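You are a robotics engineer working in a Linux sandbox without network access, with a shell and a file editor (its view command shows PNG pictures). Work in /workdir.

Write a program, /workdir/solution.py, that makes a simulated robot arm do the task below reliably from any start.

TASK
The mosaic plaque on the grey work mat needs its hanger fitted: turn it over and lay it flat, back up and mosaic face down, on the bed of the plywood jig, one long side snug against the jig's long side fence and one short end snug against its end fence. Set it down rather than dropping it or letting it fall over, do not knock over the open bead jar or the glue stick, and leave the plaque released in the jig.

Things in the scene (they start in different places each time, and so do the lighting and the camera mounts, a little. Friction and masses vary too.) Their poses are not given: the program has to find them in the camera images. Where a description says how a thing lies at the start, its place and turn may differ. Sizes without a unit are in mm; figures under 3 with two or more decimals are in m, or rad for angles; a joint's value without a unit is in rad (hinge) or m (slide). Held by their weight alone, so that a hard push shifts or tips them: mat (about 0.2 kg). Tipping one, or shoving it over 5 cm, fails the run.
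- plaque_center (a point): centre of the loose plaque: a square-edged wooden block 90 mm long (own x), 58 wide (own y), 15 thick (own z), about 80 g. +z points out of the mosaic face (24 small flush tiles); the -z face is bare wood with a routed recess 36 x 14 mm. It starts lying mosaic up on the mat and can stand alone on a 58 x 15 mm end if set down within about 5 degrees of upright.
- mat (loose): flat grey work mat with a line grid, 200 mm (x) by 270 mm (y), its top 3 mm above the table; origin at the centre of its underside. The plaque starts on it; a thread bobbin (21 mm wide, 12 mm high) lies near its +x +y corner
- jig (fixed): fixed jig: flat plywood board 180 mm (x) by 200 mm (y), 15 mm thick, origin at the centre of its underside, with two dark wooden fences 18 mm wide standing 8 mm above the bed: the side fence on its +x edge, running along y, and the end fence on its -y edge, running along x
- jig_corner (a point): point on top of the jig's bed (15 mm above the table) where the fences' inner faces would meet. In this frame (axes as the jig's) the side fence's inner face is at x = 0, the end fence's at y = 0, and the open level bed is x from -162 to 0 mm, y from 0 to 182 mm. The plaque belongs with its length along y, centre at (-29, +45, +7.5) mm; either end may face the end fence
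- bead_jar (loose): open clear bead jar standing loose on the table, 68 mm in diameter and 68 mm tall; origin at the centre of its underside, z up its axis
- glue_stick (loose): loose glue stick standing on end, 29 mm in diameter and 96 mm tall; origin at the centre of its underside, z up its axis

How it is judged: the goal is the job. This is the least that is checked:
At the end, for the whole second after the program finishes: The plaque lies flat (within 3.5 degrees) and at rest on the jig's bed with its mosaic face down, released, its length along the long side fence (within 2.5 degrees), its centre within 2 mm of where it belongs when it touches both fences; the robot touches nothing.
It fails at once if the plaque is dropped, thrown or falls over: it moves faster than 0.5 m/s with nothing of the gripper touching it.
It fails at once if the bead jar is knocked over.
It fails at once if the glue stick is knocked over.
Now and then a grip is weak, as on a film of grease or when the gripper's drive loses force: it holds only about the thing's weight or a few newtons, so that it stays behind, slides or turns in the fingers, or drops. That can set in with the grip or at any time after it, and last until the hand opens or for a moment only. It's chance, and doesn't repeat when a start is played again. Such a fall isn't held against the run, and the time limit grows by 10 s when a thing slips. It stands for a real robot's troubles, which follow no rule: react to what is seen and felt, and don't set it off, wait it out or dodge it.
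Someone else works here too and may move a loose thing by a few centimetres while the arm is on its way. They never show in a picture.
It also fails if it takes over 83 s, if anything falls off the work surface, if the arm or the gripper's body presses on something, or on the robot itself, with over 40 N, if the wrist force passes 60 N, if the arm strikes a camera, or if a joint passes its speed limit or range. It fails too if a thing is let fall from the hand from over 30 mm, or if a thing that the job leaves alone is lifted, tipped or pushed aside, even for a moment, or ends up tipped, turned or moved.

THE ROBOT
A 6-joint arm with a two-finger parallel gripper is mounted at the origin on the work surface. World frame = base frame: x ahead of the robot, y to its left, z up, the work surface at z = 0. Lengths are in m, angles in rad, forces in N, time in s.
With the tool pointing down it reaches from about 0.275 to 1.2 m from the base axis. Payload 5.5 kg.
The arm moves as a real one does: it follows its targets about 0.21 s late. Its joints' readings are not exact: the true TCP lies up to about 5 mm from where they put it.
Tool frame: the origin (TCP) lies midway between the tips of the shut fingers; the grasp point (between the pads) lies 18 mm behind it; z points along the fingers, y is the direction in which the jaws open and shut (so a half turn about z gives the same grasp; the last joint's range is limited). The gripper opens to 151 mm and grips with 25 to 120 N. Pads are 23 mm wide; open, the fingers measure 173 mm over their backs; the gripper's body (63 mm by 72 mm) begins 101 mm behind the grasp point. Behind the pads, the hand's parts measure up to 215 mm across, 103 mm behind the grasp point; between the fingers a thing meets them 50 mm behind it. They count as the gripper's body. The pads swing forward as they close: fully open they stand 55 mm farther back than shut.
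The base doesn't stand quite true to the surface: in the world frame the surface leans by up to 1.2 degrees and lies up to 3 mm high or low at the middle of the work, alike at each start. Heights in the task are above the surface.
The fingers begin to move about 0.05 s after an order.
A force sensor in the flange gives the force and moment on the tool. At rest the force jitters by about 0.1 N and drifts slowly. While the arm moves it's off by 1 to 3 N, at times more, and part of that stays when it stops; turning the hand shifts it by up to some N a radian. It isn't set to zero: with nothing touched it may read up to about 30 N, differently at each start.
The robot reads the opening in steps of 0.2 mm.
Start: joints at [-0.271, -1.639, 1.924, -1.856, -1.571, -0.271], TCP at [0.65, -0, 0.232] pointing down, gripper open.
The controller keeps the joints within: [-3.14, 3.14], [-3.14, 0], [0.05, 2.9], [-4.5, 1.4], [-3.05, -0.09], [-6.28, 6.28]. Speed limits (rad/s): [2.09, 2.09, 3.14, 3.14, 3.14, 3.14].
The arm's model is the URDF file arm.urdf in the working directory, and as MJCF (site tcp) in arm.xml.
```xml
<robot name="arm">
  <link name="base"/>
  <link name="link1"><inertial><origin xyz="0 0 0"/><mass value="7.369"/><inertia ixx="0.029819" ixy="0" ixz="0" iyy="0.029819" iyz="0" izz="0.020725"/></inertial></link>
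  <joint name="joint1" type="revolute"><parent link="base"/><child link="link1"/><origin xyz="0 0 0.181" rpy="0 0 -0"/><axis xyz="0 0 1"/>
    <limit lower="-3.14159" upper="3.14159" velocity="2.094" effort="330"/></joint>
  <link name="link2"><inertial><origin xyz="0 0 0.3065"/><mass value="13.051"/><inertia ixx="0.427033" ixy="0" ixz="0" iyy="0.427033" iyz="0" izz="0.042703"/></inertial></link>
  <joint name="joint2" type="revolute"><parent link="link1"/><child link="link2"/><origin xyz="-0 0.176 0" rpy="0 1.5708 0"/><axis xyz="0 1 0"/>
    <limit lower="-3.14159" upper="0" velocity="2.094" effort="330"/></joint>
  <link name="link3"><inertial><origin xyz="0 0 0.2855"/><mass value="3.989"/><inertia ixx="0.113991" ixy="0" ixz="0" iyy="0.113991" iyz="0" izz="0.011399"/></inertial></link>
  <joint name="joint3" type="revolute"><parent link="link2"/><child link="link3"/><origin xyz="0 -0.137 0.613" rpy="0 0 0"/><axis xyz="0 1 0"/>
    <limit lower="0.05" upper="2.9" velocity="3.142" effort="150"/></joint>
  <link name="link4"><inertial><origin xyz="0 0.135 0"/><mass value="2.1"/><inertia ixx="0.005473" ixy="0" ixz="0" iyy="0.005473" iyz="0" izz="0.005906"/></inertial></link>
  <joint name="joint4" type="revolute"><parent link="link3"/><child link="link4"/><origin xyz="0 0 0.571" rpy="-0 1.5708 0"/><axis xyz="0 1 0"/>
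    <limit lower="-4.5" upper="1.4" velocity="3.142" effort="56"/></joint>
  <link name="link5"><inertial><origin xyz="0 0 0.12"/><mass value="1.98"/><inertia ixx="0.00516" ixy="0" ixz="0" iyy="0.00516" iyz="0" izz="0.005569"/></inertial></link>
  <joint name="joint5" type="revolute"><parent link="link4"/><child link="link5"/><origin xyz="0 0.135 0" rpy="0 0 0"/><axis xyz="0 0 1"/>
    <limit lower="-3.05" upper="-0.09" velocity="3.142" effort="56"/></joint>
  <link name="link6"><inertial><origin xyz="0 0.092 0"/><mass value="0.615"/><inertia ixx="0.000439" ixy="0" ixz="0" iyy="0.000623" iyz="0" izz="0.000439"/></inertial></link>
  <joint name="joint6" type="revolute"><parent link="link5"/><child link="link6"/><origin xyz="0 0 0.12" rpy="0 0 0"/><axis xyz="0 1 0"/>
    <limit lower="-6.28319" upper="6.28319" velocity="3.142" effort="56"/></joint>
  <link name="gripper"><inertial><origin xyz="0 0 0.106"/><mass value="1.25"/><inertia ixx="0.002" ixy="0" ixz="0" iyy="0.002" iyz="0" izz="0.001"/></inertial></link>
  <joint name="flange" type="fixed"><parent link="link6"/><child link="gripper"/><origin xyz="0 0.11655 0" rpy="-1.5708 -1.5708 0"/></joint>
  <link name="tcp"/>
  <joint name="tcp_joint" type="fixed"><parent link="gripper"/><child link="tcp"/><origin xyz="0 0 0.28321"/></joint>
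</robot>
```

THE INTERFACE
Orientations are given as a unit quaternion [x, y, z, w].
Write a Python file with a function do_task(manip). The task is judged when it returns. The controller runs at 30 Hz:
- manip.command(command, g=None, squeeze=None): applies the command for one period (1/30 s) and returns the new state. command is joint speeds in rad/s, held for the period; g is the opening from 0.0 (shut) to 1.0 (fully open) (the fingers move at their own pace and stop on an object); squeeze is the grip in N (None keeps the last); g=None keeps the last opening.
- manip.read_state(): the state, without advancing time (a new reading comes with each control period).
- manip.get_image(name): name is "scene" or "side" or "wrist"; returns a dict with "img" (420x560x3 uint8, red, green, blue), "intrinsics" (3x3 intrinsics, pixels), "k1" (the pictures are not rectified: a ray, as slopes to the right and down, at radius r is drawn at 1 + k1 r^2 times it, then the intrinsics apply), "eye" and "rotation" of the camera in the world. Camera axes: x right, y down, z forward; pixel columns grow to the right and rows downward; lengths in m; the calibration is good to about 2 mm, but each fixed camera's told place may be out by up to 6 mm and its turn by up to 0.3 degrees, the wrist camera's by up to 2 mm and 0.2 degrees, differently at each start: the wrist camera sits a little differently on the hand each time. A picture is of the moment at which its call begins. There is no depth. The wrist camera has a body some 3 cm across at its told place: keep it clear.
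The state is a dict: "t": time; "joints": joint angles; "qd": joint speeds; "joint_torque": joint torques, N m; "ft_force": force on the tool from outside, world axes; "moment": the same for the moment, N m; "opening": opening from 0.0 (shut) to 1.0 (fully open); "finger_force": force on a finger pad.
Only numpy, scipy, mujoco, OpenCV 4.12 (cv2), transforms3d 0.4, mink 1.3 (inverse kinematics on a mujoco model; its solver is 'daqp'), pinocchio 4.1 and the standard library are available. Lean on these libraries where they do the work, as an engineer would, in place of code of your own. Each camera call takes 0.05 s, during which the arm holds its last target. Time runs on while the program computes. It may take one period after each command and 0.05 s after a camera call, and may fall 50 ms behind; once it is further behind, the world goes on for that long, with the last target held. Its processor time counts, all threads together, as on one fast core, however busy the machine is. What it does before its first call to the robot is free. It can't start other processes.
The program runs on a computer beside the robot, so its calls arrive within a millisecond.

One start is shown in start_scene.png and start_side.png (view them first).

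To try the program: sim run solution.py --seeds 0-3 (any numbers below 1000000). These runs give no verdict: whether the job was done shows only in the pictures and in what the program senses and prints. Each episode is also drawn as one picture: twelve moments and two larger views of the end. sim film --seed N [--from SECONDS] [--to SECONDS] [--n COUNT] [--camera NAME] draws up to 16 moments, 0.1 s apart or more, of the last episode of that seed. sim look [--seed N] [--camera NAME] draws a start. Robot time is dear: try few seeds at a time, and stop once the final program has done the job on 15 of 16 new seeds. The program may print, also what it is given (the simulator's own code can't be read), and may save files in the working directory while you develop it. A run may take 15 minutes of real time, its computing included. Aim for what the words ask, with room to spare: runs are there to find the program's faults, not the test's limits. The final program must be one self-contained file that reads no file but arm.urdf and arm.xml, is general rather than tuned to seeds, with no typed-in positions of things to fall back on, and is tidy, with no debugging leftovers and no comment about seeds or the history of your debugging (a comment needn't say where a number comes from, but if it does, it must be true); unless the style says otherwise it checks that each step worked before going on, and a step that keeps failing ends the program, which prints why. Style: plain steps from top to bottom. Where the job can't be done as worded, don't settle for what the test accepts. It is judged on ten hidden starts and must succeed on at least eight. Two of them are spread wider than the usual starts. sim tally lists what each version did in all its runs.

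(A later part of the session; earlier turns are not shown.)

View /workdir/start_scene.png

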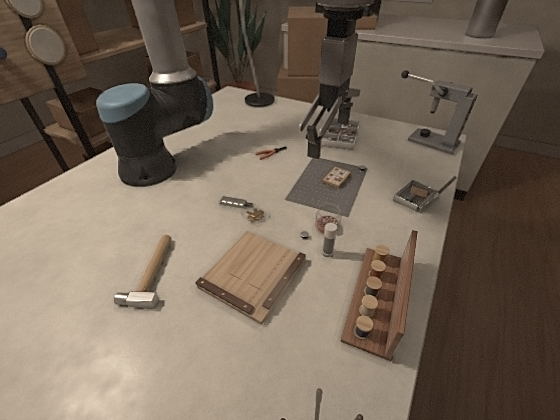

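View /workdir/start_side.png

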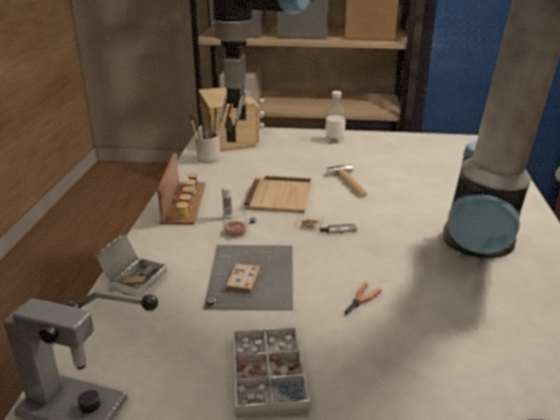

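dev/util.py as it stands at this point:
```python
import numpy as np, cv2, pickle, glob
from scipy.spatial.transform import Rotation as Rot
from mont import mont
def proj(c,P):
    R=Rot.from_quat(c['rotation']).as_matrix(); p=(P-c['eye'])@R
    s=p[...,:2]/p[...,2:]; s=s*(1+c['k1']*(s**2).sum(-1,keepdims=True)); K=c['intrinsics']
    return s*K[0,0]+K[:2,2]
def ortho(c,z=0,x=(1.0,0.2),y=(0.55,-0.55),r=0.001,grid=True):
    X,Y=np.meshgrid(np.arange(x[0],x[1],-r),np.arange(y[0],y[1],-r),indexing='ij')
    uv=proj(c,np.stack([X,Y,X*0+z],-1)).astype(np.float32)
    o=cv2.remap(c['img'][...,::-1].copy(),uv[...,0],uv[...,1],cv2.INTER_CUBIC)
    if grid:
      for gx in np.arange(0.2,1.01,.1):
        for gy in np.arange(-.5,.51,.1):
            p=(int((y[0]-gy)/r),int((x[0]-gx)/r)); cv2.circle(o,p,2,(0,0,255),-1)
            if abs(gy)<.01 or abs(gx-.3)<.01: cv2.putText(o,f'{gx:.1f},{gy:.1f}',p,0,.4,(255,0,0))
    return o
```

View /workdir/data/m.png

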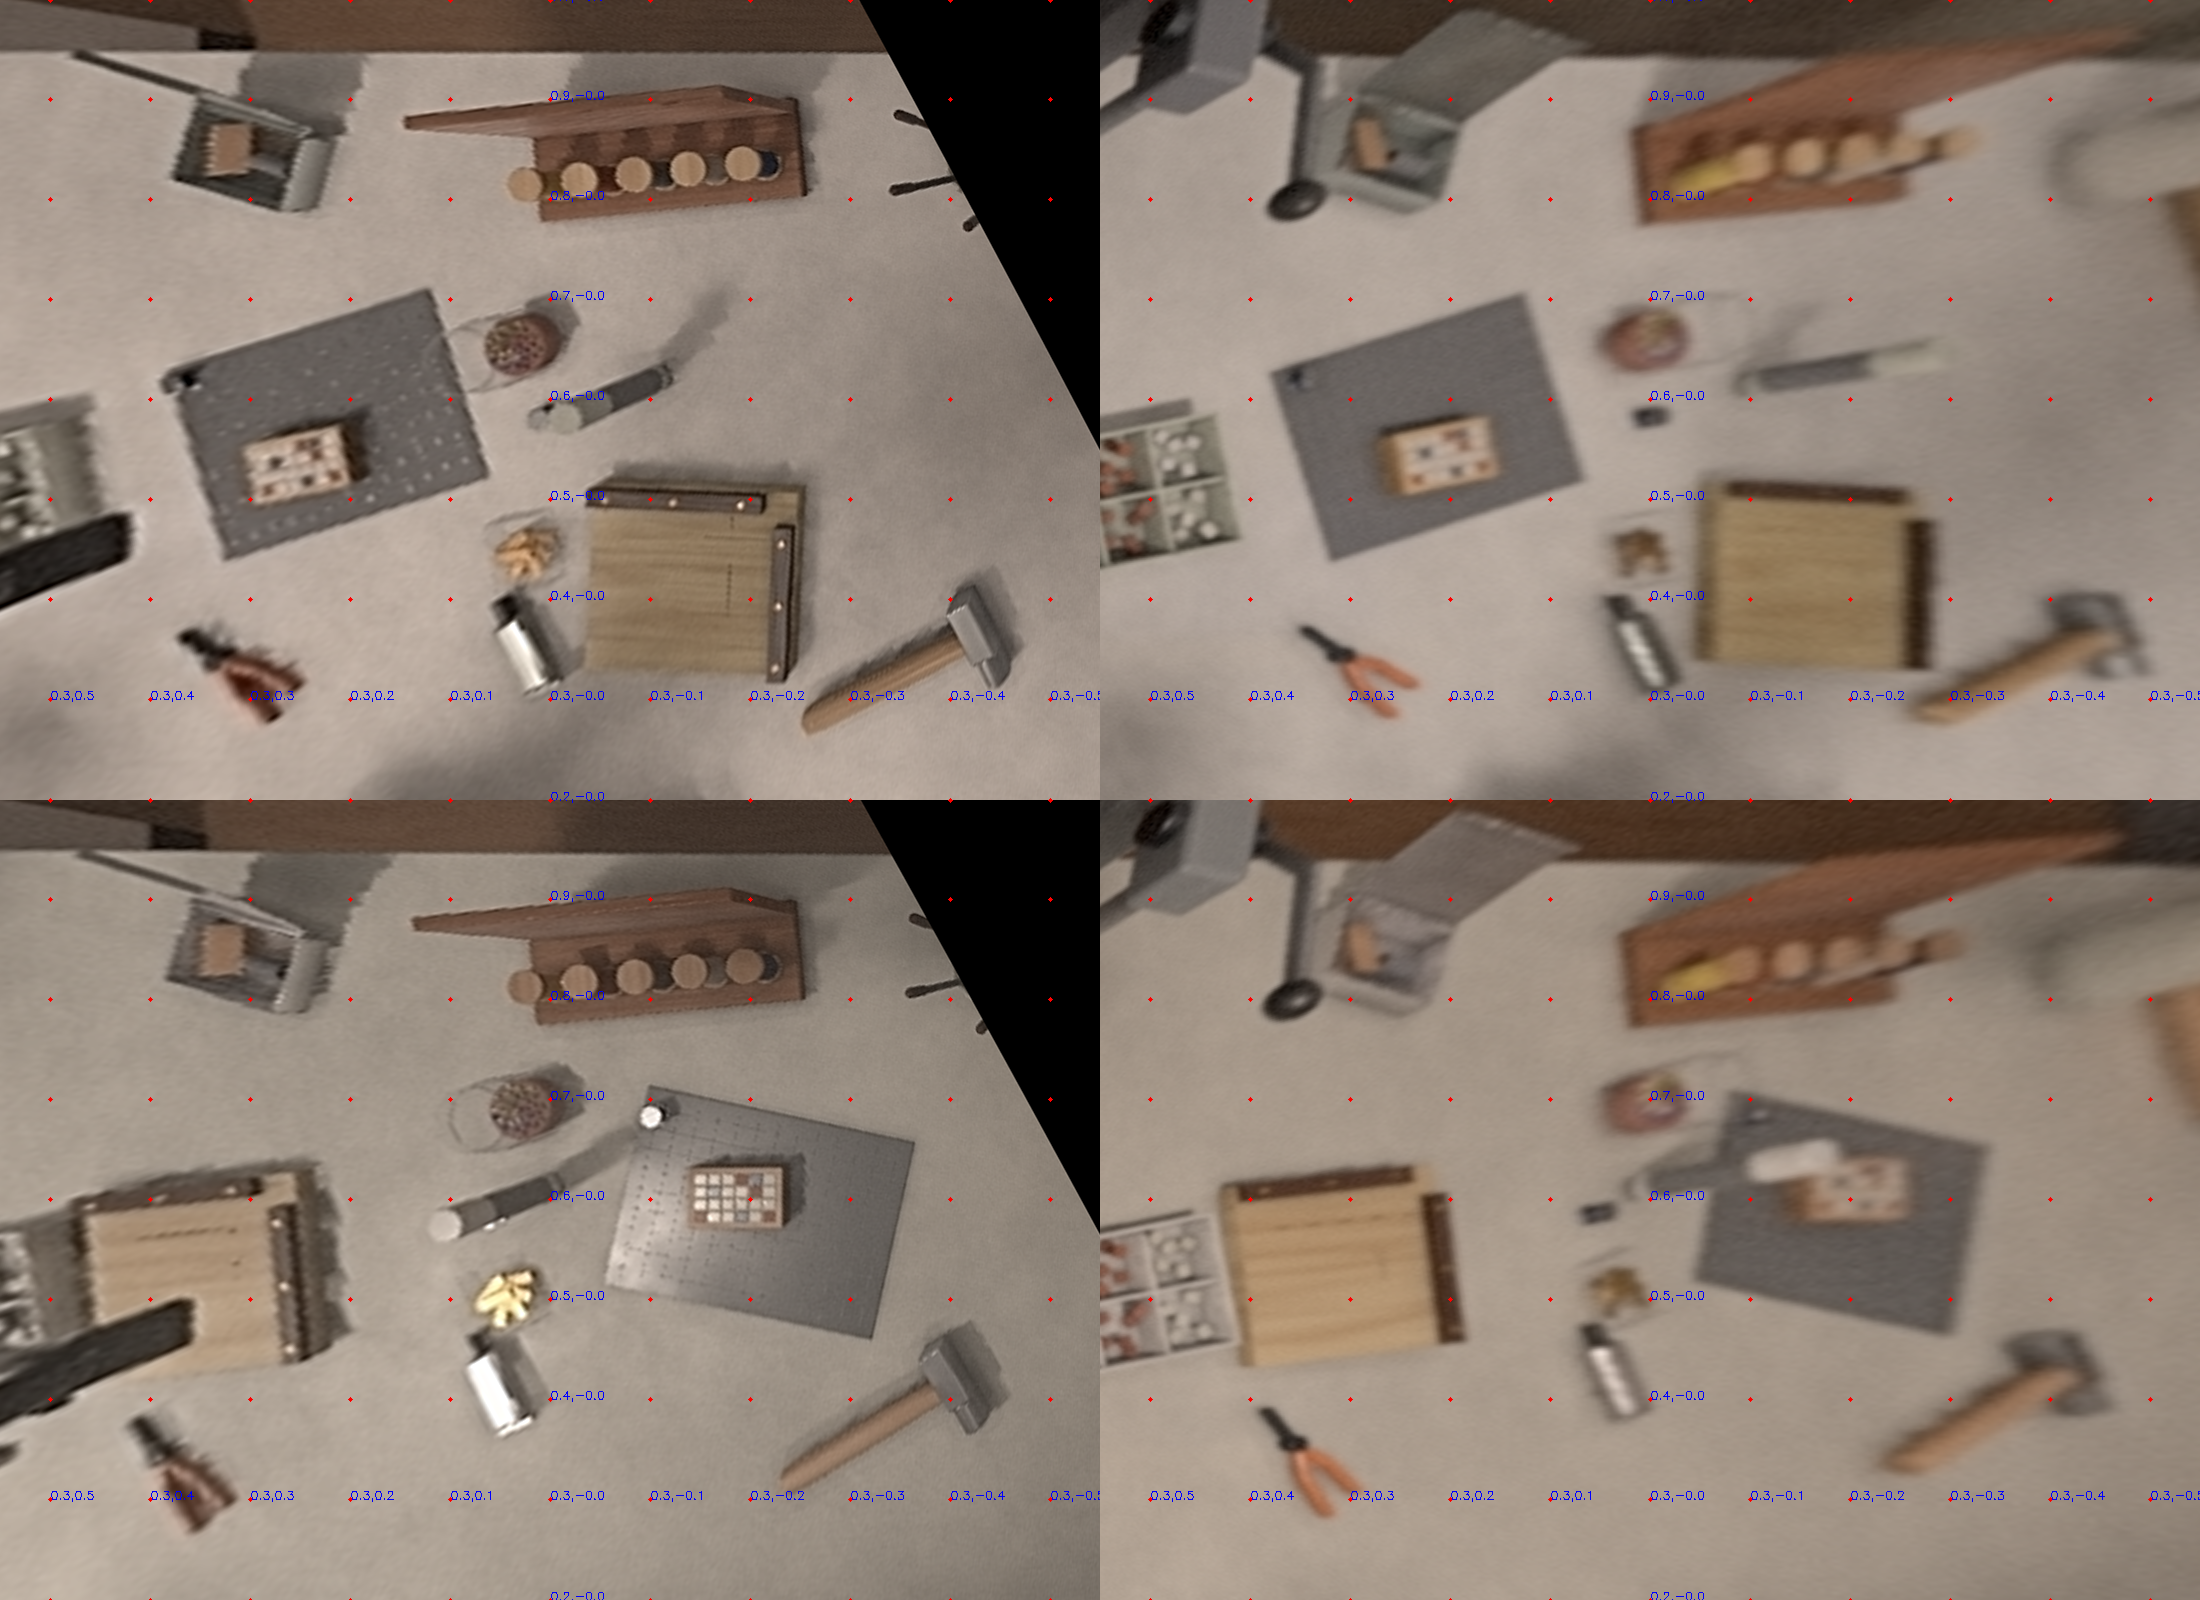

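```bash
cd /workdir; cat > dev/probe1.py <<'E'
import numpy as np, pickle, time, mujoco
from scipy.spatial.transform import Rotation as Rot, Slerp
M=mujoco.MjModel.from_xml_path('arm.xml'); D=mujoco.MjData(M)
def fk(q):
    D.qpos[:]=q; mujoco.mj_kinematics(M,D); mujoco.mj_comPos(M,D)
    return D.site_xpos[0].copy(), D.site_xmat[0].reshape(3,3).copy()
def ik(p,R,q):
    q=q.copy(); J=np.zeros((6,6))
    for _ in range(20):
        p0,R0=fk(q); e=np.r_[p-p0,Rot.from_matrix(R@R0.T).as_rotvec()]
        if np.abs(e).max()<1e-6: break
        mujoco.mj_jacSite(M,D,J[:3],J[3:],0); q+=np.linalg.solve(J,e)
    return q
def do_task(manip):
    np.set_printoptions(precision=4,suppress=True)
    s=manip.read_state(); qc=s['joints'].copy(); log=[]; pics=[]
    p0,R0=fk(qc); print(p0,R0)
    def step(q,g=None,sq=None):
        nonlocal qc,s
        s=manip.command((q-qc)*30,g,sq); qc=q.copy(); log.append((qc.copy(),s))
    def wait(t,g=None,sq=None):
        for _ in range(int(t*30)): step(qc,g,sq)
    def move(p,R,T,g=None):
        pa,Ra=fk(qc); sl=Slerp([0,1],Rot.from_matrix([Ra,R])); n=int(T*30)
        for i in range(1,n+1):
            u=i/n; u=u**3*(10-15*u+6*u*u)
            step(ik(pa+(np.array(p)-pa)*u,sl(min(u,1)).as_matrix(),qc),g)
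    def snap(tag,cams=('wrist',)):
        pics.append((tag,s,{c:manip.get_image(c) for c in cams}))
    rz=lambda a:Rot.from_euler('z',a,degrees=True).as_matrix()
    ry=lambda a:Rot.from_euler('y',a,degrees=True).as_matrix()
    try:
        move([0.50,0,0.50],R0,1.5,0.0); wait(0.6); snap('survey',('wrist','scene','side'))
        move([0.40,-0.145,0.16],R0,1.6); wait(0.6); snap('jig')
        move([0.52,0.245,0.13],R0,1.6); wait(0.6); snap('mat0')
        for g in (0.2,0.384,0.55,0.75,1.0):
            wait(0.8,g); snap(f'g{g}',('wrist','side'))
        wait(1.5,0.0)
        move([0.62,0.2,0.02],R0,1.3); wait(0.6)
        f0=s['ft_force'].copy(); z=0.02
        while z>-0.01 and s['ft_force'][2]-f0[2]<3:
            z-=0.01/30; step(ik(np.array([0.62,0.2,z]),R0,qc))
        print('contact',z,fk(s['joints'])[0],s['t'])
        wait(0.1); move([0.62,0.2,0.02],R0,0.5); move([0.62,0.2,0.12],R0,0.8,0.55)
        # lean outward (+y), camera on top
        R=rz(-78)@ry(-45)@R0
        c=np.array([0.535,0.245,0.012])
        move(c-R[:,2]*0.10,R,2.0); wait(0.6); snap('lean10',('wrist','scene','side'))
        move(c-R[:,2]*0.04,R,0.8); wait(0.6); snap('lean4',('wrist','scene','side'))
    finally:
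        pickle.dump((log,pics),open('data/probe1.pkl','wb'))
E
sim run dev/probe1.py --seeds 1; cd dev; python3 -c "
from util import *
log,pics=pickle.load(open('../data/probe1.pkl','rb'))
mont([v['img'][...,::-1] for t,s,d in pics for k,v in d.items() if k=='wrist' or t.startswith('lean4')],4,'../data/m.png')"
```

View /workdir/data/m.png

```text
seed 1: ran (23.35 s)
  peaks (forces smoothed over 0.04 s; joint_speed as a share of its limit): {'wrist_N': 27.31, 'joint_speed': 0.63}
  printed:
    [ 0.65  -0.     0.232] [[ 1.  0. -0.]
     [ 0. -1. -0.]
     [-0.  0. -1.]]
    contact 0.002999999999999991 [0.6201 0.2    0.0052] 16.35
seed 1 drawn, picture: /workdir/pics/film_3_1.png
1 run
```

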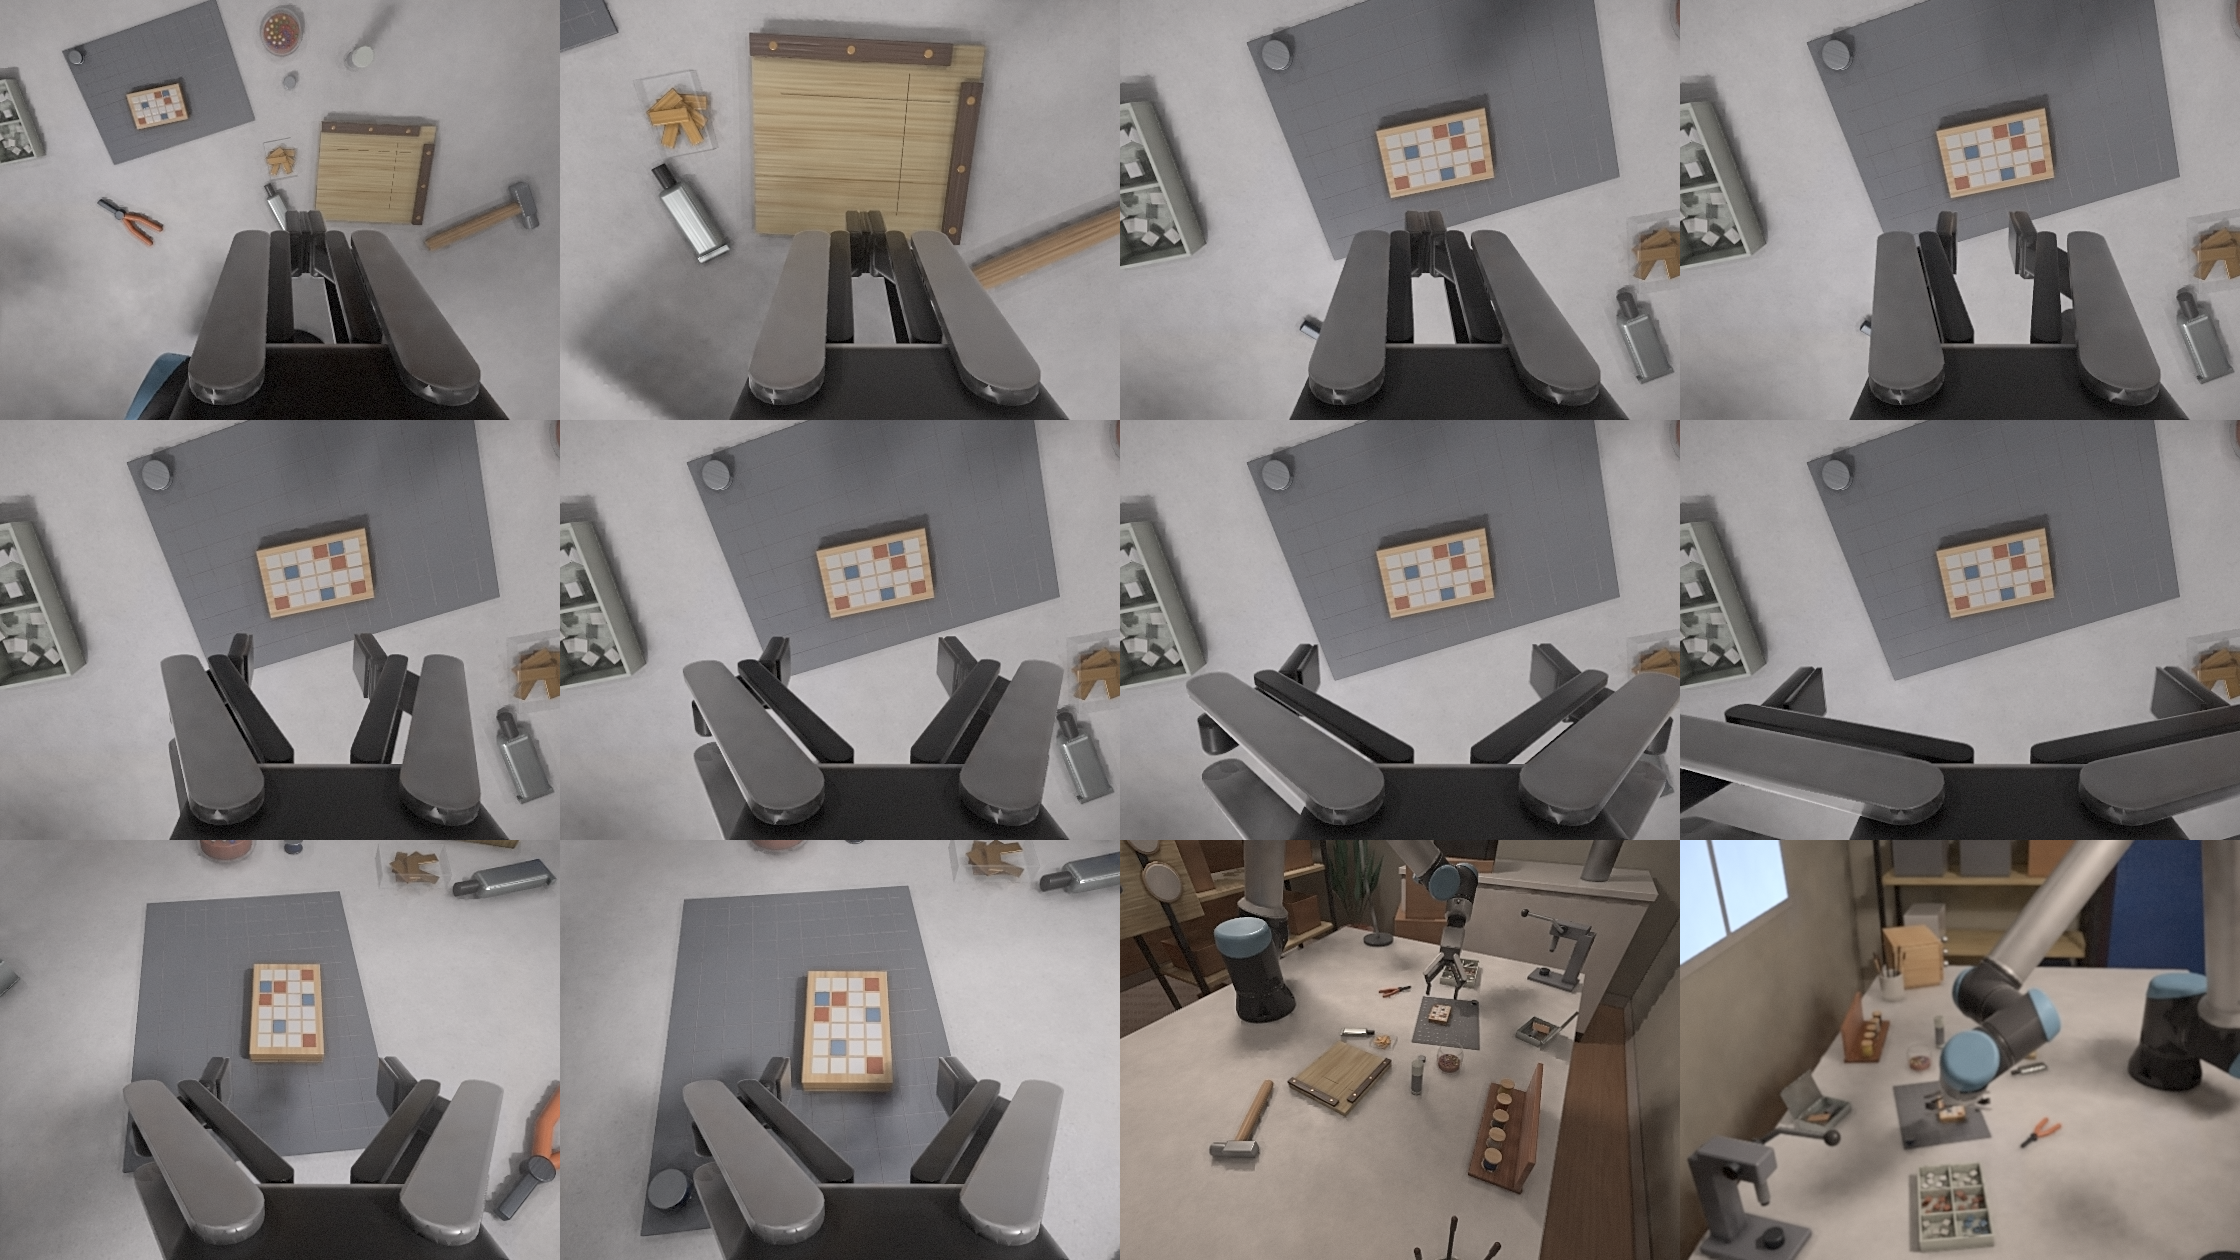

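```bash
cd /workdir; cat > dev/a1.py <<'E'
import sys; sys.path.insert(0,'dev')
from util import *; from probe1 import fk
np.set_printoptions(precision=2,suppress=True,linewidth=200)
log,pics=pickle.load(open('data/probe1.pkl','rb'))
for i,(q,s) in enumerate(log):
    t=s['t']
    if (t<2.4 and i%2==0) or 15.9<t<17.2 or (t>17 and i%6==0) or (6.5<t<8.5 and i%2==0):
        print(f"{t:.2f}",fk(q)[0]*1e3,fk(s['joints'])[0]*1e3,s['ft_force'],s['moment'],round(s['opening']*151,1),round(s['finger_force'],1))
np.set_printoptions(precision=5)
for t,s,d in pics:
    p,R=fk(s['joints']); c=d['wrist']
    print(t,s['opening'],R.T@(c['eye']-p),Rot.from_matrix(R.T@Rot.from_quat(c['rotation']).as_matrix()).as_euler('xyz',degrees=True))
E
python3 dev/a1.py; cd dev; python3 -c "
from util import *
log,pics=pickle.load(open('../data/probe1.pkl','rb'))
mont([cv2.resize(pics[i][2]['wrist']['img'][0:300,130:480,::-1],None,fx=3,fy=3,interpolation=cv2.INTER_CUBIC) for i in (1,2,4,9)],2,'../data/m.png')"
```

View /workdir/data/m.png

```text
0.03 [650.    -0.01 232.04] [650.01  -0.01 232.01] [ 0.36 -4.71 -1.66] [-0.02  0.03 -0.07] 151.0 0.0
0.10 [649.61  -0.01 232.73] [650.02  -0.01 232.03] [ 0.76 -4.72 -1.84] [-0.02  0.02 -0.07] 146.6 0.0
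0.17 [648.29  -0.01 235.1 ] [649.91  -0.03 232.15] [ 0.42 -4.12 -1.75] [-0.02  0.01 -0.07] 138.8 0.0
0.23 [645.6   -0.01 239.89] [649.46  -0.01 232.74] [ 0.96 -4.84 -2.64] [-0.02 -0.01 -0.07] 129.7 0.0
0.30 [641.33  -0.01 247.53] [648.44   0.   234.44] [ 0.89 -3.78 -2.53] [-0.02 -0.04 -0.06] 118.9 0.0
0.37 [635.35  -0.01 258.2 ] [646.47   0.01 237.81] [ 1.16 -4.43 -3.45] [-0.   -0.05 -0.07] 106.7 0.0
0.43 [627.71  -0.01 271.86] [643.32  -0.   243.38] [ 1.1  -3.96 -3.19] [-0.   -0.07 -0.06] 93.3 0.0
0.50 [618.53  -0.01 288.25] [638.81  -0.03 251.5 ] [ 1.17 -3.39 -2.57] [-0.01 -0.08 -0.07] 80.7 0.0
0.57 [608.04  -0.01 306.99] [632.88  -0.09 262.34] [ 2.63 -3.29 -1.92] [-0.01 -0.09 -0.06] 69.9 0.0
0.63 [596.53  -0.01 327.55] [625.55  -0.17 275.86] [ 0.67 -3.53 -4.42] [-0.02 -0.08 -0.05] 59.2 0.0
0.70 [584.36  -0.   349.3 ] [616.9   -0.28 291.86] [ 1.35 -4.71 -5.  ] [-0.01 -0.05 -0.08] 48.6 0.0
0.77 [571.88  -0.   371.59] [607.12  -0.4  309.98] [ 1.84 -3.09 -3.45] [-0.02 -0.04 -0.05] 37.8 0.0
0.83 [559.51  -0.   393.69] [596.43  -0.53 329.73] [ 0.3  -4.54 -2.25] [-0.02 -0.03 -0.06] 27.2 0.0
0.90 [547.62  -0.   414.93] [585.1   -0.64 350.56] [ 0.92 -3.53 -2.01] [-0.02  0.   -0.05] 16.5 0.0
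0.97 [536.58  -0.   434.65] [573.46  -0.74 371.82] [ 1.6  -3.91 -2.13] [-0.03  0.02 -0.07] 5.9 0.0
1.03 [526.72  -0.   452.27] [561.84  -0.79 392.88] [-0.17 -5.47  0.26] [-0.01  0.04 -0.07] 0.0 0.0
1.10 [518.28  -0.   467.34] [550.59  -0.81 413.09] [-0.82 -4.41 -1.96] [-0.01  0.09 -0.07] 0.0 0.0
1.17 [511.46  -0.   479.52] [540.04  -0.77 431.84] [-0.94 -4.63 -2.5 ] [-0.02  0.1  -0.06] 0.0 0.0
1.23 [506.34  -0.   488.67] [530.5   -0.7  448.63] [-0.41 -3.55 -1.27] [-0.01  0.14 -0.07] 0.0 0.0
1.30 [502.88  -0.   494.85] [522.22  -0.59 463.04] [-0.51 -4.14  1.18] [-0.01  0.12 -0.07] 0.0 0.0
1.37 [500.92  -0.   498.36] [515.39  -0.47 474.81] [ 0.53 -3.68  0.6 ] [-0.01  0.13 -0.06] 0.0 0.0
1.43 [500.12   0.   499.78] [510.08  -0.35 483.84] [ 1.72 -2.86 -2.27] [-0.01  0.15 -0.06] -0.0 0.0
1.50 [500.   0. 500.] [506.25  -0.25 490.25] [ 0.19 -4.63 -1.14] [-0.01  0.13 -0.06] -0.0 0.0
1.57 [500.   0. 500.] [503.71  -0.16 494.4 ] [ 0.67 -3.71 -1.86] [-0.    0.1  -0.06] 0.0 0.0
1.63 [500.   0. 500.] [502.14  -0.11 496.86] [ 0.47 -3.42 -1.83] [-0.01  0.07 -0.06] 0.0 0.0
1.70 [500.   0. 500.] [501.21  -0.06 498.26] [ 0.53 -4.46 -2.01] [-0.01  0.06 -0.06] 0.0 0.0
1.77 [500.   0. 500.] [500.68  -0.04 499.04] [ 0.56 -4.32 -1.94] [-0.01  0.05 -0.07] 0.0 0.0
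1.83 [500.   0. 500.] [500.38  -0.02 499.48] [ 0.07 -4.55 -2.06] [-0.02  0.05 -0.07] -0.0 0.0
1.90 [500.   0. 500.] [500.22  -0.02 499.72] [ 0.72 -4.48 -2.03] [-0.01  0.05 -0.07] 0.0 0.0
1.97 [500.   0. 500.] [500.12  -0.01 499.84] [ 0.27 -4.21 -1.85] [-0.02  0.03 -0.07] 0.0 0.0
2.03 [500.   0. 500.] [500.06  -0.   499.91] [ 0.68 -4.29 -1.77] [-0.02  0.03 -0.06] 0.0 0.0
2.10 [500.   0. 500.] [500.04  -0.   499.95] [ 0.57 -4.35 -1.41] [-0.01  0.04 -0.07] 0.0 0.0
2.32 [499.93  -0.1  499.77] [500.01  -0.   499.99] [ 0.59 -4.12 -1.93] [-0.02  0.03 -0.07] 0.0 0.0
2.38 [499.49  -0.74 498.27] [499.99  -0.02 499.96] [ 0.65 -4.32 -2.04] [-0.    0.02 -0.07] 0.0 0.0
6.57 [520. 245. 130.] [519.94 244.77 130.02] [ 0.7  -3.89 -2.06] [ 0.    0.02 -0.06] 0.0 0.0
6.63 [520. 245. 130.] [519.96 244.87 130.01] [ 0.78 -4.   -2.02] [ 0.    0.02 -0.06] 0.0 0.0
6.70 [520. 245. 130.] [519.98 244.93 130.  ] [ 0.56 -4.22 -1.92] [-0.01  0.03 -0.06] 0.0 0.0
6.82 [520. 245. 130.] [519.99 244.97 130.  ] [ 0.67 -4.07 -1.99] [-0.01  0.03 -0.06] 1.4 0.0
6.88 [520. 245. 130.] [520.   244.99 130.  ] [ 0.64 -3.75 -1.81] [-0.    0.03 -0.06] 11.6 0.0
6.95 [520. 245. 130.] [520.   244.99 130.  ] [ 0.77 -3.9  -2.02] [-0.01  0.03 -0.06] 22.4 0.0
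7.02 [520. 245. 130.] [520. 245. 130.] [ 0.94 -4.02 -1.61] [-0.    0.01 -0.06] 29.9 0.0
7.08 [520. 245. 130.] [520. 245. 130.] [ 0.73 -4.13 -1.45] [-0.01  0.02 -0.06] 30.3 0.0
7.15 [520. 245. 130.] [520. 245. 130.] [ 0.8  -4.17 -1.72] [-0.01  0.03 -0.06] 30.3 0.0
7.22 [520. 245. 130.] [520. 245. 130.] [ 0.8  -3.65 -1.67] [-0.    0.02 -0.07] 30.3 0.0
7.28 [520. 245. 130.] [520. 245. 130.] [ 0.99 -4.05 -1.87] [-0.01  0.02 -0.06] 30.3 0.0
7.35 [520. 245. 130.] [520. 245. 130.] [ 0.61 -4.39 -1.99] [ 0.    0.03 -0.06] 30.3 0.0
7.42 [520. 245. 130.] [520. 245. 130.] [ 0.44 -4.25 -2.06] [-0.01  0.02 -0.06] 30.3 0.0
7.48 [520. 245. 130.] [520. 245. 130.] [ 0.63 -3.97 -1.83] [-0.01  0.03 -0.07] 30.3 0.0
7.55 [520. 245. 130.] [520. 245. 130.] [ 0.76 -4.12 -1.92] [-0.01  0.02 -0.05] 30.3 0.0
7.72 [520. 245. 130.] [520. 245. 130.] [ 0.73 -4.08 -1.55] [-0.01  0.02 -0.06] 31.7 0.0
7.78 [520. 245. 130.] [520. 245. 130.] [ 0.61 -4.35 -1.9 ] [-0.01  0.03 -0.06] 41.9 0.0
7.85 [520. 245. 130.] [520. 245. 130.] [ 0.61 -4.03 -1.58] [-0.01  0.03 -0.07] 52.4 0.0
7.92 [520. 245. 130.] [520.   245.   130.01] [ 0.53 -4.16 -1.87] [-0.    0.02 -0.07] 57.9 0.0
7.98 [520. 245. 130.] [520. 245. 130.] [ 0.68 -4.38 -1.84] [-0.01  0.02 -0.06] 57.9 0.0
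8.05 [520. 245. 130.] [520. 245. 130.] [ 0.77 -3.89 -1.72] [-0.01  0.02 -0.06] 57.9 0.0
8.12 [520. 245. 130.] [520. 245. 130.] [ 0.51 -4.28 -1.53] [-0.01  0.03 -0.06] 57.9 0.0
8.18 [520. 245. 130.] [520. 245. 130.] [ 1.15 -4.11 -1.74] [-0.01  0.02 -0.06] 57.9 0.0
8.25 [520. 245. 130.] [520. 245. 130.] [ 0.78 -4.37 -1.92] [-0.01  0.02 -0.07] 57.9 0.0
8.32 [520. 245. 130.] [520. 245. 130.] [ 0.53 -4.23 -1.9 ] [-0.01  0.02 -0.06] 57.9 0.0
8.38 [520. 245. 130.] [520. 245. 130.] [ 0.82 -4.12 -1.71] [-0.    0.02 -0.06] 57.9 0.0
8.45 [520. 245. 130.] [520. 245. 130.] [ 0.9  -4.   -1.92] [-0.01  0.03 -0.06] 57.9 0.0
15.92 [620.   200.     7.33] [620.   200.     9.36] [ 0.09 -3.74 -2.23] [-0.01  0.03 -0.07] 0.0 0.0
15.95 [620. 200.   7.] [620.   200.     9.03] [-0.11 -4.4  -1.95] [-0.    0.03 -0.06] -0.0 0.0
15.98 [620.   200.     6.67] [620.  200.    8.7] [-0.24 -4.33 -1.91] [-0.02  0.03 -0.07] -0.0 0.0
16.02 [620.   200.     6.33] [620.   200.     8.36] [-0.18 -4.45 -1.44] [-0.01  0.02 -0.07] -0.0 0.0
16.05 [620. 200.   6.] [620.   200.     8.03] [-0.36 -4.38 -1.69] [-0.01  0.03 -0.06] 0.0 0.0
16.08 [620.   200.     5.67] [620.  200.    7.7] [-0.15 -4.99 -1.7 ] [-0.01  0.02 -0.07] 0.0 0.0
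16.12 [620.   200.     5.33] [620.   200.     7.36] [-0.11 -4.83 -1.81] [-0.02  0.03 -0.08] 0.0 0.0
16.15 [620. 200.   5.] [620.   200.     7.03] [ 0.32 -4.68 -1.7 ] [-0.01  0.02 -0.07] 0.0 0.0
16.18 [620.   200.     4.67] [620.  200.    6.7] [-0.21 -4.23 -1.5 ] [-0.01  0.02 -0.07] -0.0 0.0
16.22 [620.   200.     4.33] [620.   200.     6.37] [-0.11 -4.85 -1.32] [-0.01  0.01 -0.07] -0.0 0.0
16.25 [620. 200.   4.] [620.   200.     6.03] [-0.06 -4.37 -1.61] [-0.02  0.02 -0.07] 0.0 0.0
16.28 [620.   200.     3.67] [620.  200.    5.7] [ 0.16 -4.18 -1.8 ] [-0.01  0.02 -0.07] 0.0 0.0
16.32 [620.   200.     3.33] [620.   200.     5.37] [ 0.48 -3.74 -1.38] [-0.01  0.02 -0.07] 0.0 0.0
16.35 [620. 200.   3.] [620.11 200.03   5.16] [-2.21 -4.67  8.72] [-0.    0.98 -0.06] 0.0 4.9
16.38 [620. 200.   3.] [620.42 200.05   5.12] [-3.06 -4.74 13.65] [ 0.01  1.47 -0.05] 0.0 7.5
16.42 [620. 200.   3.] [620.71 200.07   5.08] [-4.13 -4.65 18.23] [-0.02  1.89 -0.04] 0.0 9.9
16.45 [620. 200.   3.] [620.96 200.08   5.04] [-4.55 -4.62 21.33] [-0.02  2.15 -0.02] 0.0 11.5
16.48 [620.   200.     3.05] [621.17 200.09   5.01] [-5.53 -5.11 23.53] [-0.04  2.33 -0.01] 0.0 12.6
16.52 [620.   200.     3.33] [621.34 200.1    4.99] [-5.97 -4.72 25.02] [-0.05  2.46 -0.01] 0.0 13.4
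16.55 [620.   200.     3.98] [621.47 200.11   4.98] [-6.09 -4.32 25.73] [-0.06  2.51 -0.  ] 0.0 13.7
16.58 [620.   200.     5.07] [621.54 200.12   5.  ] [-5.45 -4.61 24.71] [-0.04  2.41 -0.  ] 0.0 13.2
16.62 [620.   200.     6.57] [621.53 200.12   5.04] [-2.84 -3.98 19.42] [ 0.02  1.37 -0.01] 0.0 10.4
16.65 [620.  200.    8.4] [621.46 200.11   5.14] [ 2.75 -3.81  7.5 ] [ 0.16 -0.91 -0.05] 0.0 4.5
16.68 [620.   200.    10.44] [621.21 200.07   5.26] [ 1.66 -4.49  1.21] [-0.01 -0.49 -0.07] 0.0 1.2
16.72 [620.   200.    12.56] [620.65 200.03   5.47] [-0.23 -4.15 -2.13] [-0.02  0.08 -0.06] 0.0 0.0
16.75 [620.  200.   14.6] [620.18 200.     6.01] [-0.43 -4.08 -1.87] [-0.01  0.08 -0.07] 0.0 0.0
16.78 [620.   200.    16.43] [619.97 199.99   6.99] [ 0.21 -4.74 -2.7 ] [-0.01  0.06 -0.07] 0.0 0.0
16.82 [620.   200.    17.93] [619.92 199.99   8.28] [-0.07 -4.2  -2.52] [-0.01  0.04 -0.07] 0.0 0.0
16.85 [620.   200.    19.02] [619.93 199.99   9.75] [ 0.84 -3.68 -2.44] [-0.    0.03 -0.05] -0.0 0.0
16.88 [620.   200.    19.67] [619.96 199.99  11.3 ] [ 0.92 -4.42 -2.11] [-0.01  0.03 -0.06] 0.0 0.0
16.92 [620.   200.    19.95] [620.01 200.    12.82] [ 1.07 -4.53 -1.74] [ 0.    0.03 -0.07] 0.0 0.0
16.95 [620. 200.  20.] [620.05 200.    14.24] [-0.02 -4.45 -1.28] [-0.01  0.04 -0.07] 0.0 0.0
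16.98 [620.   200.    20.07] [620.09 200.01  15.49] [-0.15 -4.8  -0.91] [-0.01  0.02 -0.08] 0.0 0.0
17.02 [620.   200.    20.51] [620.12 200.01  16.53] [ 0.55 -4.63 -1.5 ] [-0.01  0.02 -0.08] 1.4 0.0
17.05 [620.   200.    21.61] [620.12 200.01  17.38] [ 0.78 -4.3  -1.32] [-0.01  0.02 -0.06] 6.3 0.0
17.08 [620.   200.    23.55] [620.1  200.01  18.11] [ 0.6  -4.64 -2.08] [-0.01  0.03 -0.07] 11.6 0.0
17.12 [620.   200.    26.45] [620.06 200.01  18.82] [ 0.71 -4.14 -2.35] [-0.01  0.03 -0.07] 17.1 0.0
17.15 [620.   200.    30.35] [619.99 199.99  19.67] [ 0.95 -3.32 -2.36] [-0.01  0.02 -0.05] 22.4 0.0
17.18 [620.   200.    35.22] [619.91 199.99  20.8 ] [ 0.47 -3.18 -2.78] [-0.    0.03 -0.06] 27.6 0.0
17.38 [620.   200.    77.78] [619.82 199.97  39.72] [ 0.21 -4.68 -4.72] [-0.    0.04 -0.06] 59.8 0.0
17.58 [620.   200.   113.55] [620.54 200.02  77.56] [ 1.25 -3.81 -1.88] [-0.01  0.02 -0.06] 82.9 0.0
17.78 [620.   200.01 120.  ] [620.72 200.05 108.24] [ 1.13 -3.29 -0.6 ] [-0.    0.01 -0.05] 83.1 0.0
17.98 [618.68 201.51 119.51] [620.15 200.18 117.87] [ 0.07 -4.39 -2.18] [-0.03  0.02 -0.06] 83.1 0.0
18.18 [612.87 208.17 117.33] [618.19 202.22 118.91] [ 1.43 -5.05 -1.17] [-0.05 -0.01 -0.07] 83.1 0.0
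18.38 [601.47 221.21 113.07] [612.13 209.14 116.74] [ 0.73 -5.11 -0.68] [ 0.03  0.08 -0.07] 83.1 0.0
18.58 [585.44 239.57 107.08] [600.75 222.01 112.04] [-1.09 -4.64 -1.25] [ 0.29  0.33 -0.08] 83.1 0.0
18.78 [567.04 260.65 100.19] [584.7  239.66 105.41] [-4.76 -3.3   0.76] [ 0.7   0.57 -0.1 ] 83.1 0.0
18.98 [549.12 281.16  93.49] [566.24 259.63  98.35] [-5.19 -2.53  0.21] [ 1.18  0.69 -0.11] 83.1 0.0
19.18 [534.43 297.98  88.  ] [548.72 279.43  92.04] [-7.24 -2.5  -0.49] [ 1.66  0.69 -0.12] 83.1 0.0
19.38 [524.88 308.92  84.42] [534.88 296.26  87.23] [-5.67 -1.38 -0.82] [ 2.03  0.6  -0.12] 83.1 0.0
19.58 [520.81 313.58  82.9 ] [525.87 307.46  84.23] [-7.   -0.82 -0.93] [ 2.21  0.49 -0.13] 83.1 0.0
19.78 [520.3  314.17  82.71] [521.68 312.58  82.97] [-6.68 -1.28 -0.62] [ 2.26  0.42 -0.12] 83.1 0.0
19.98 [520.3  314.17  82.71] [520.56 313.89  82.73] [-7.24 -0.39 -0.69] [ 2.23  0.41 -0.12] 83.1 0.0
20.18 [520.3  314.17  82.71] [520.36 314.14  82.71] [-7.13 -0.75 -1.11] [ 2.23  0.4  -0.13] 83.1 0.0
20.53 [520.3  314.14  82.68] [520.3  314.16  82.71] [-7.25 -0.77 -1.24] [ 2.23  0.4  -0.12] 83.1 0.0
20.73 [521.64 307.85  76.25] [520.53 313.47  82.01] [-7.57 -0.33  0.15] [ 2.22  0.4  -0.13] 83.1 0.0
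20.93 [525.4  290.19  58.2 ] [522.25 305.88  74.14] [-7.02  0.06 -0.08] [ 2.21  0.4  -0.12] 83.1 0.0
21.13 [528.55 275.34  43.02] [525.61 290.29  58.08] [-7.47  0.53 -1.6 ] [ 2.23  0.4  -0.12] 83.1 0.0
21.33 [529.12 272.67  40.28] [528.09 277.62  45.23] [-7.15 -0.02 -0.89] [ 2.21  0.39 -0.13] 83.1 0.0
21.53 [529.12 272.67  40.28] [528.88 273.54  41.16] [-7.48  0.31 -0.01] [ 2.2   0.4  -0.12] 83.1 0.0
21.73 [529.12 272.67  40.28] [529.08 272.81  40.43] [-7.03 -0.21 -0.01] [ 2.2   0.4  -0.13] 83.1 0.0
survey 0.0 [ 0.08061 -0.01152 -0.22328] [-17.40933  -0.01085  89.99199]
jig 0.0 [ 0.08061 -0.01153 -0.22328] [-17.40901  -0.01074  89.99193]
mat0 0.0 [ 0.08061 -0.01153 -0.22328] [-17.40889  -0.01117  89.99202]
g0.2 0.2005769230769231 [ 0.08061 -0.01152 -0.22328] [-17.40926  -0.01098  89.99219]
g0.384 0.3836538461538462 [ 0.08061 -0.01152 -0.22328] [-17.40906  -0.01125  89.9921 ]
g0.55 0.5505769230769232 [ 0.08061 -0.01152 -0.22328] [-17.40916  -0.011    89.99192]
g0.75 0.7498076923076924 [ 0.08061 -0.01153 -0.22328] [-17.40914  -0.01105  89.992  ]
g1.0 1.0001923076923076 [ 0.08061 -0.01152 -0.22328] [-17.40902  -0.01117  89.99221]
lean10 0.5505769230769232 [ 0.08061 -0.01153 -0.22328] [-17.40972  -0.0114   89.99214]
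lean4 0.5505769230769232 [ 0.08061 -0.01152 -0.22328] [-17.40971  -0.01134  89.99216]
```

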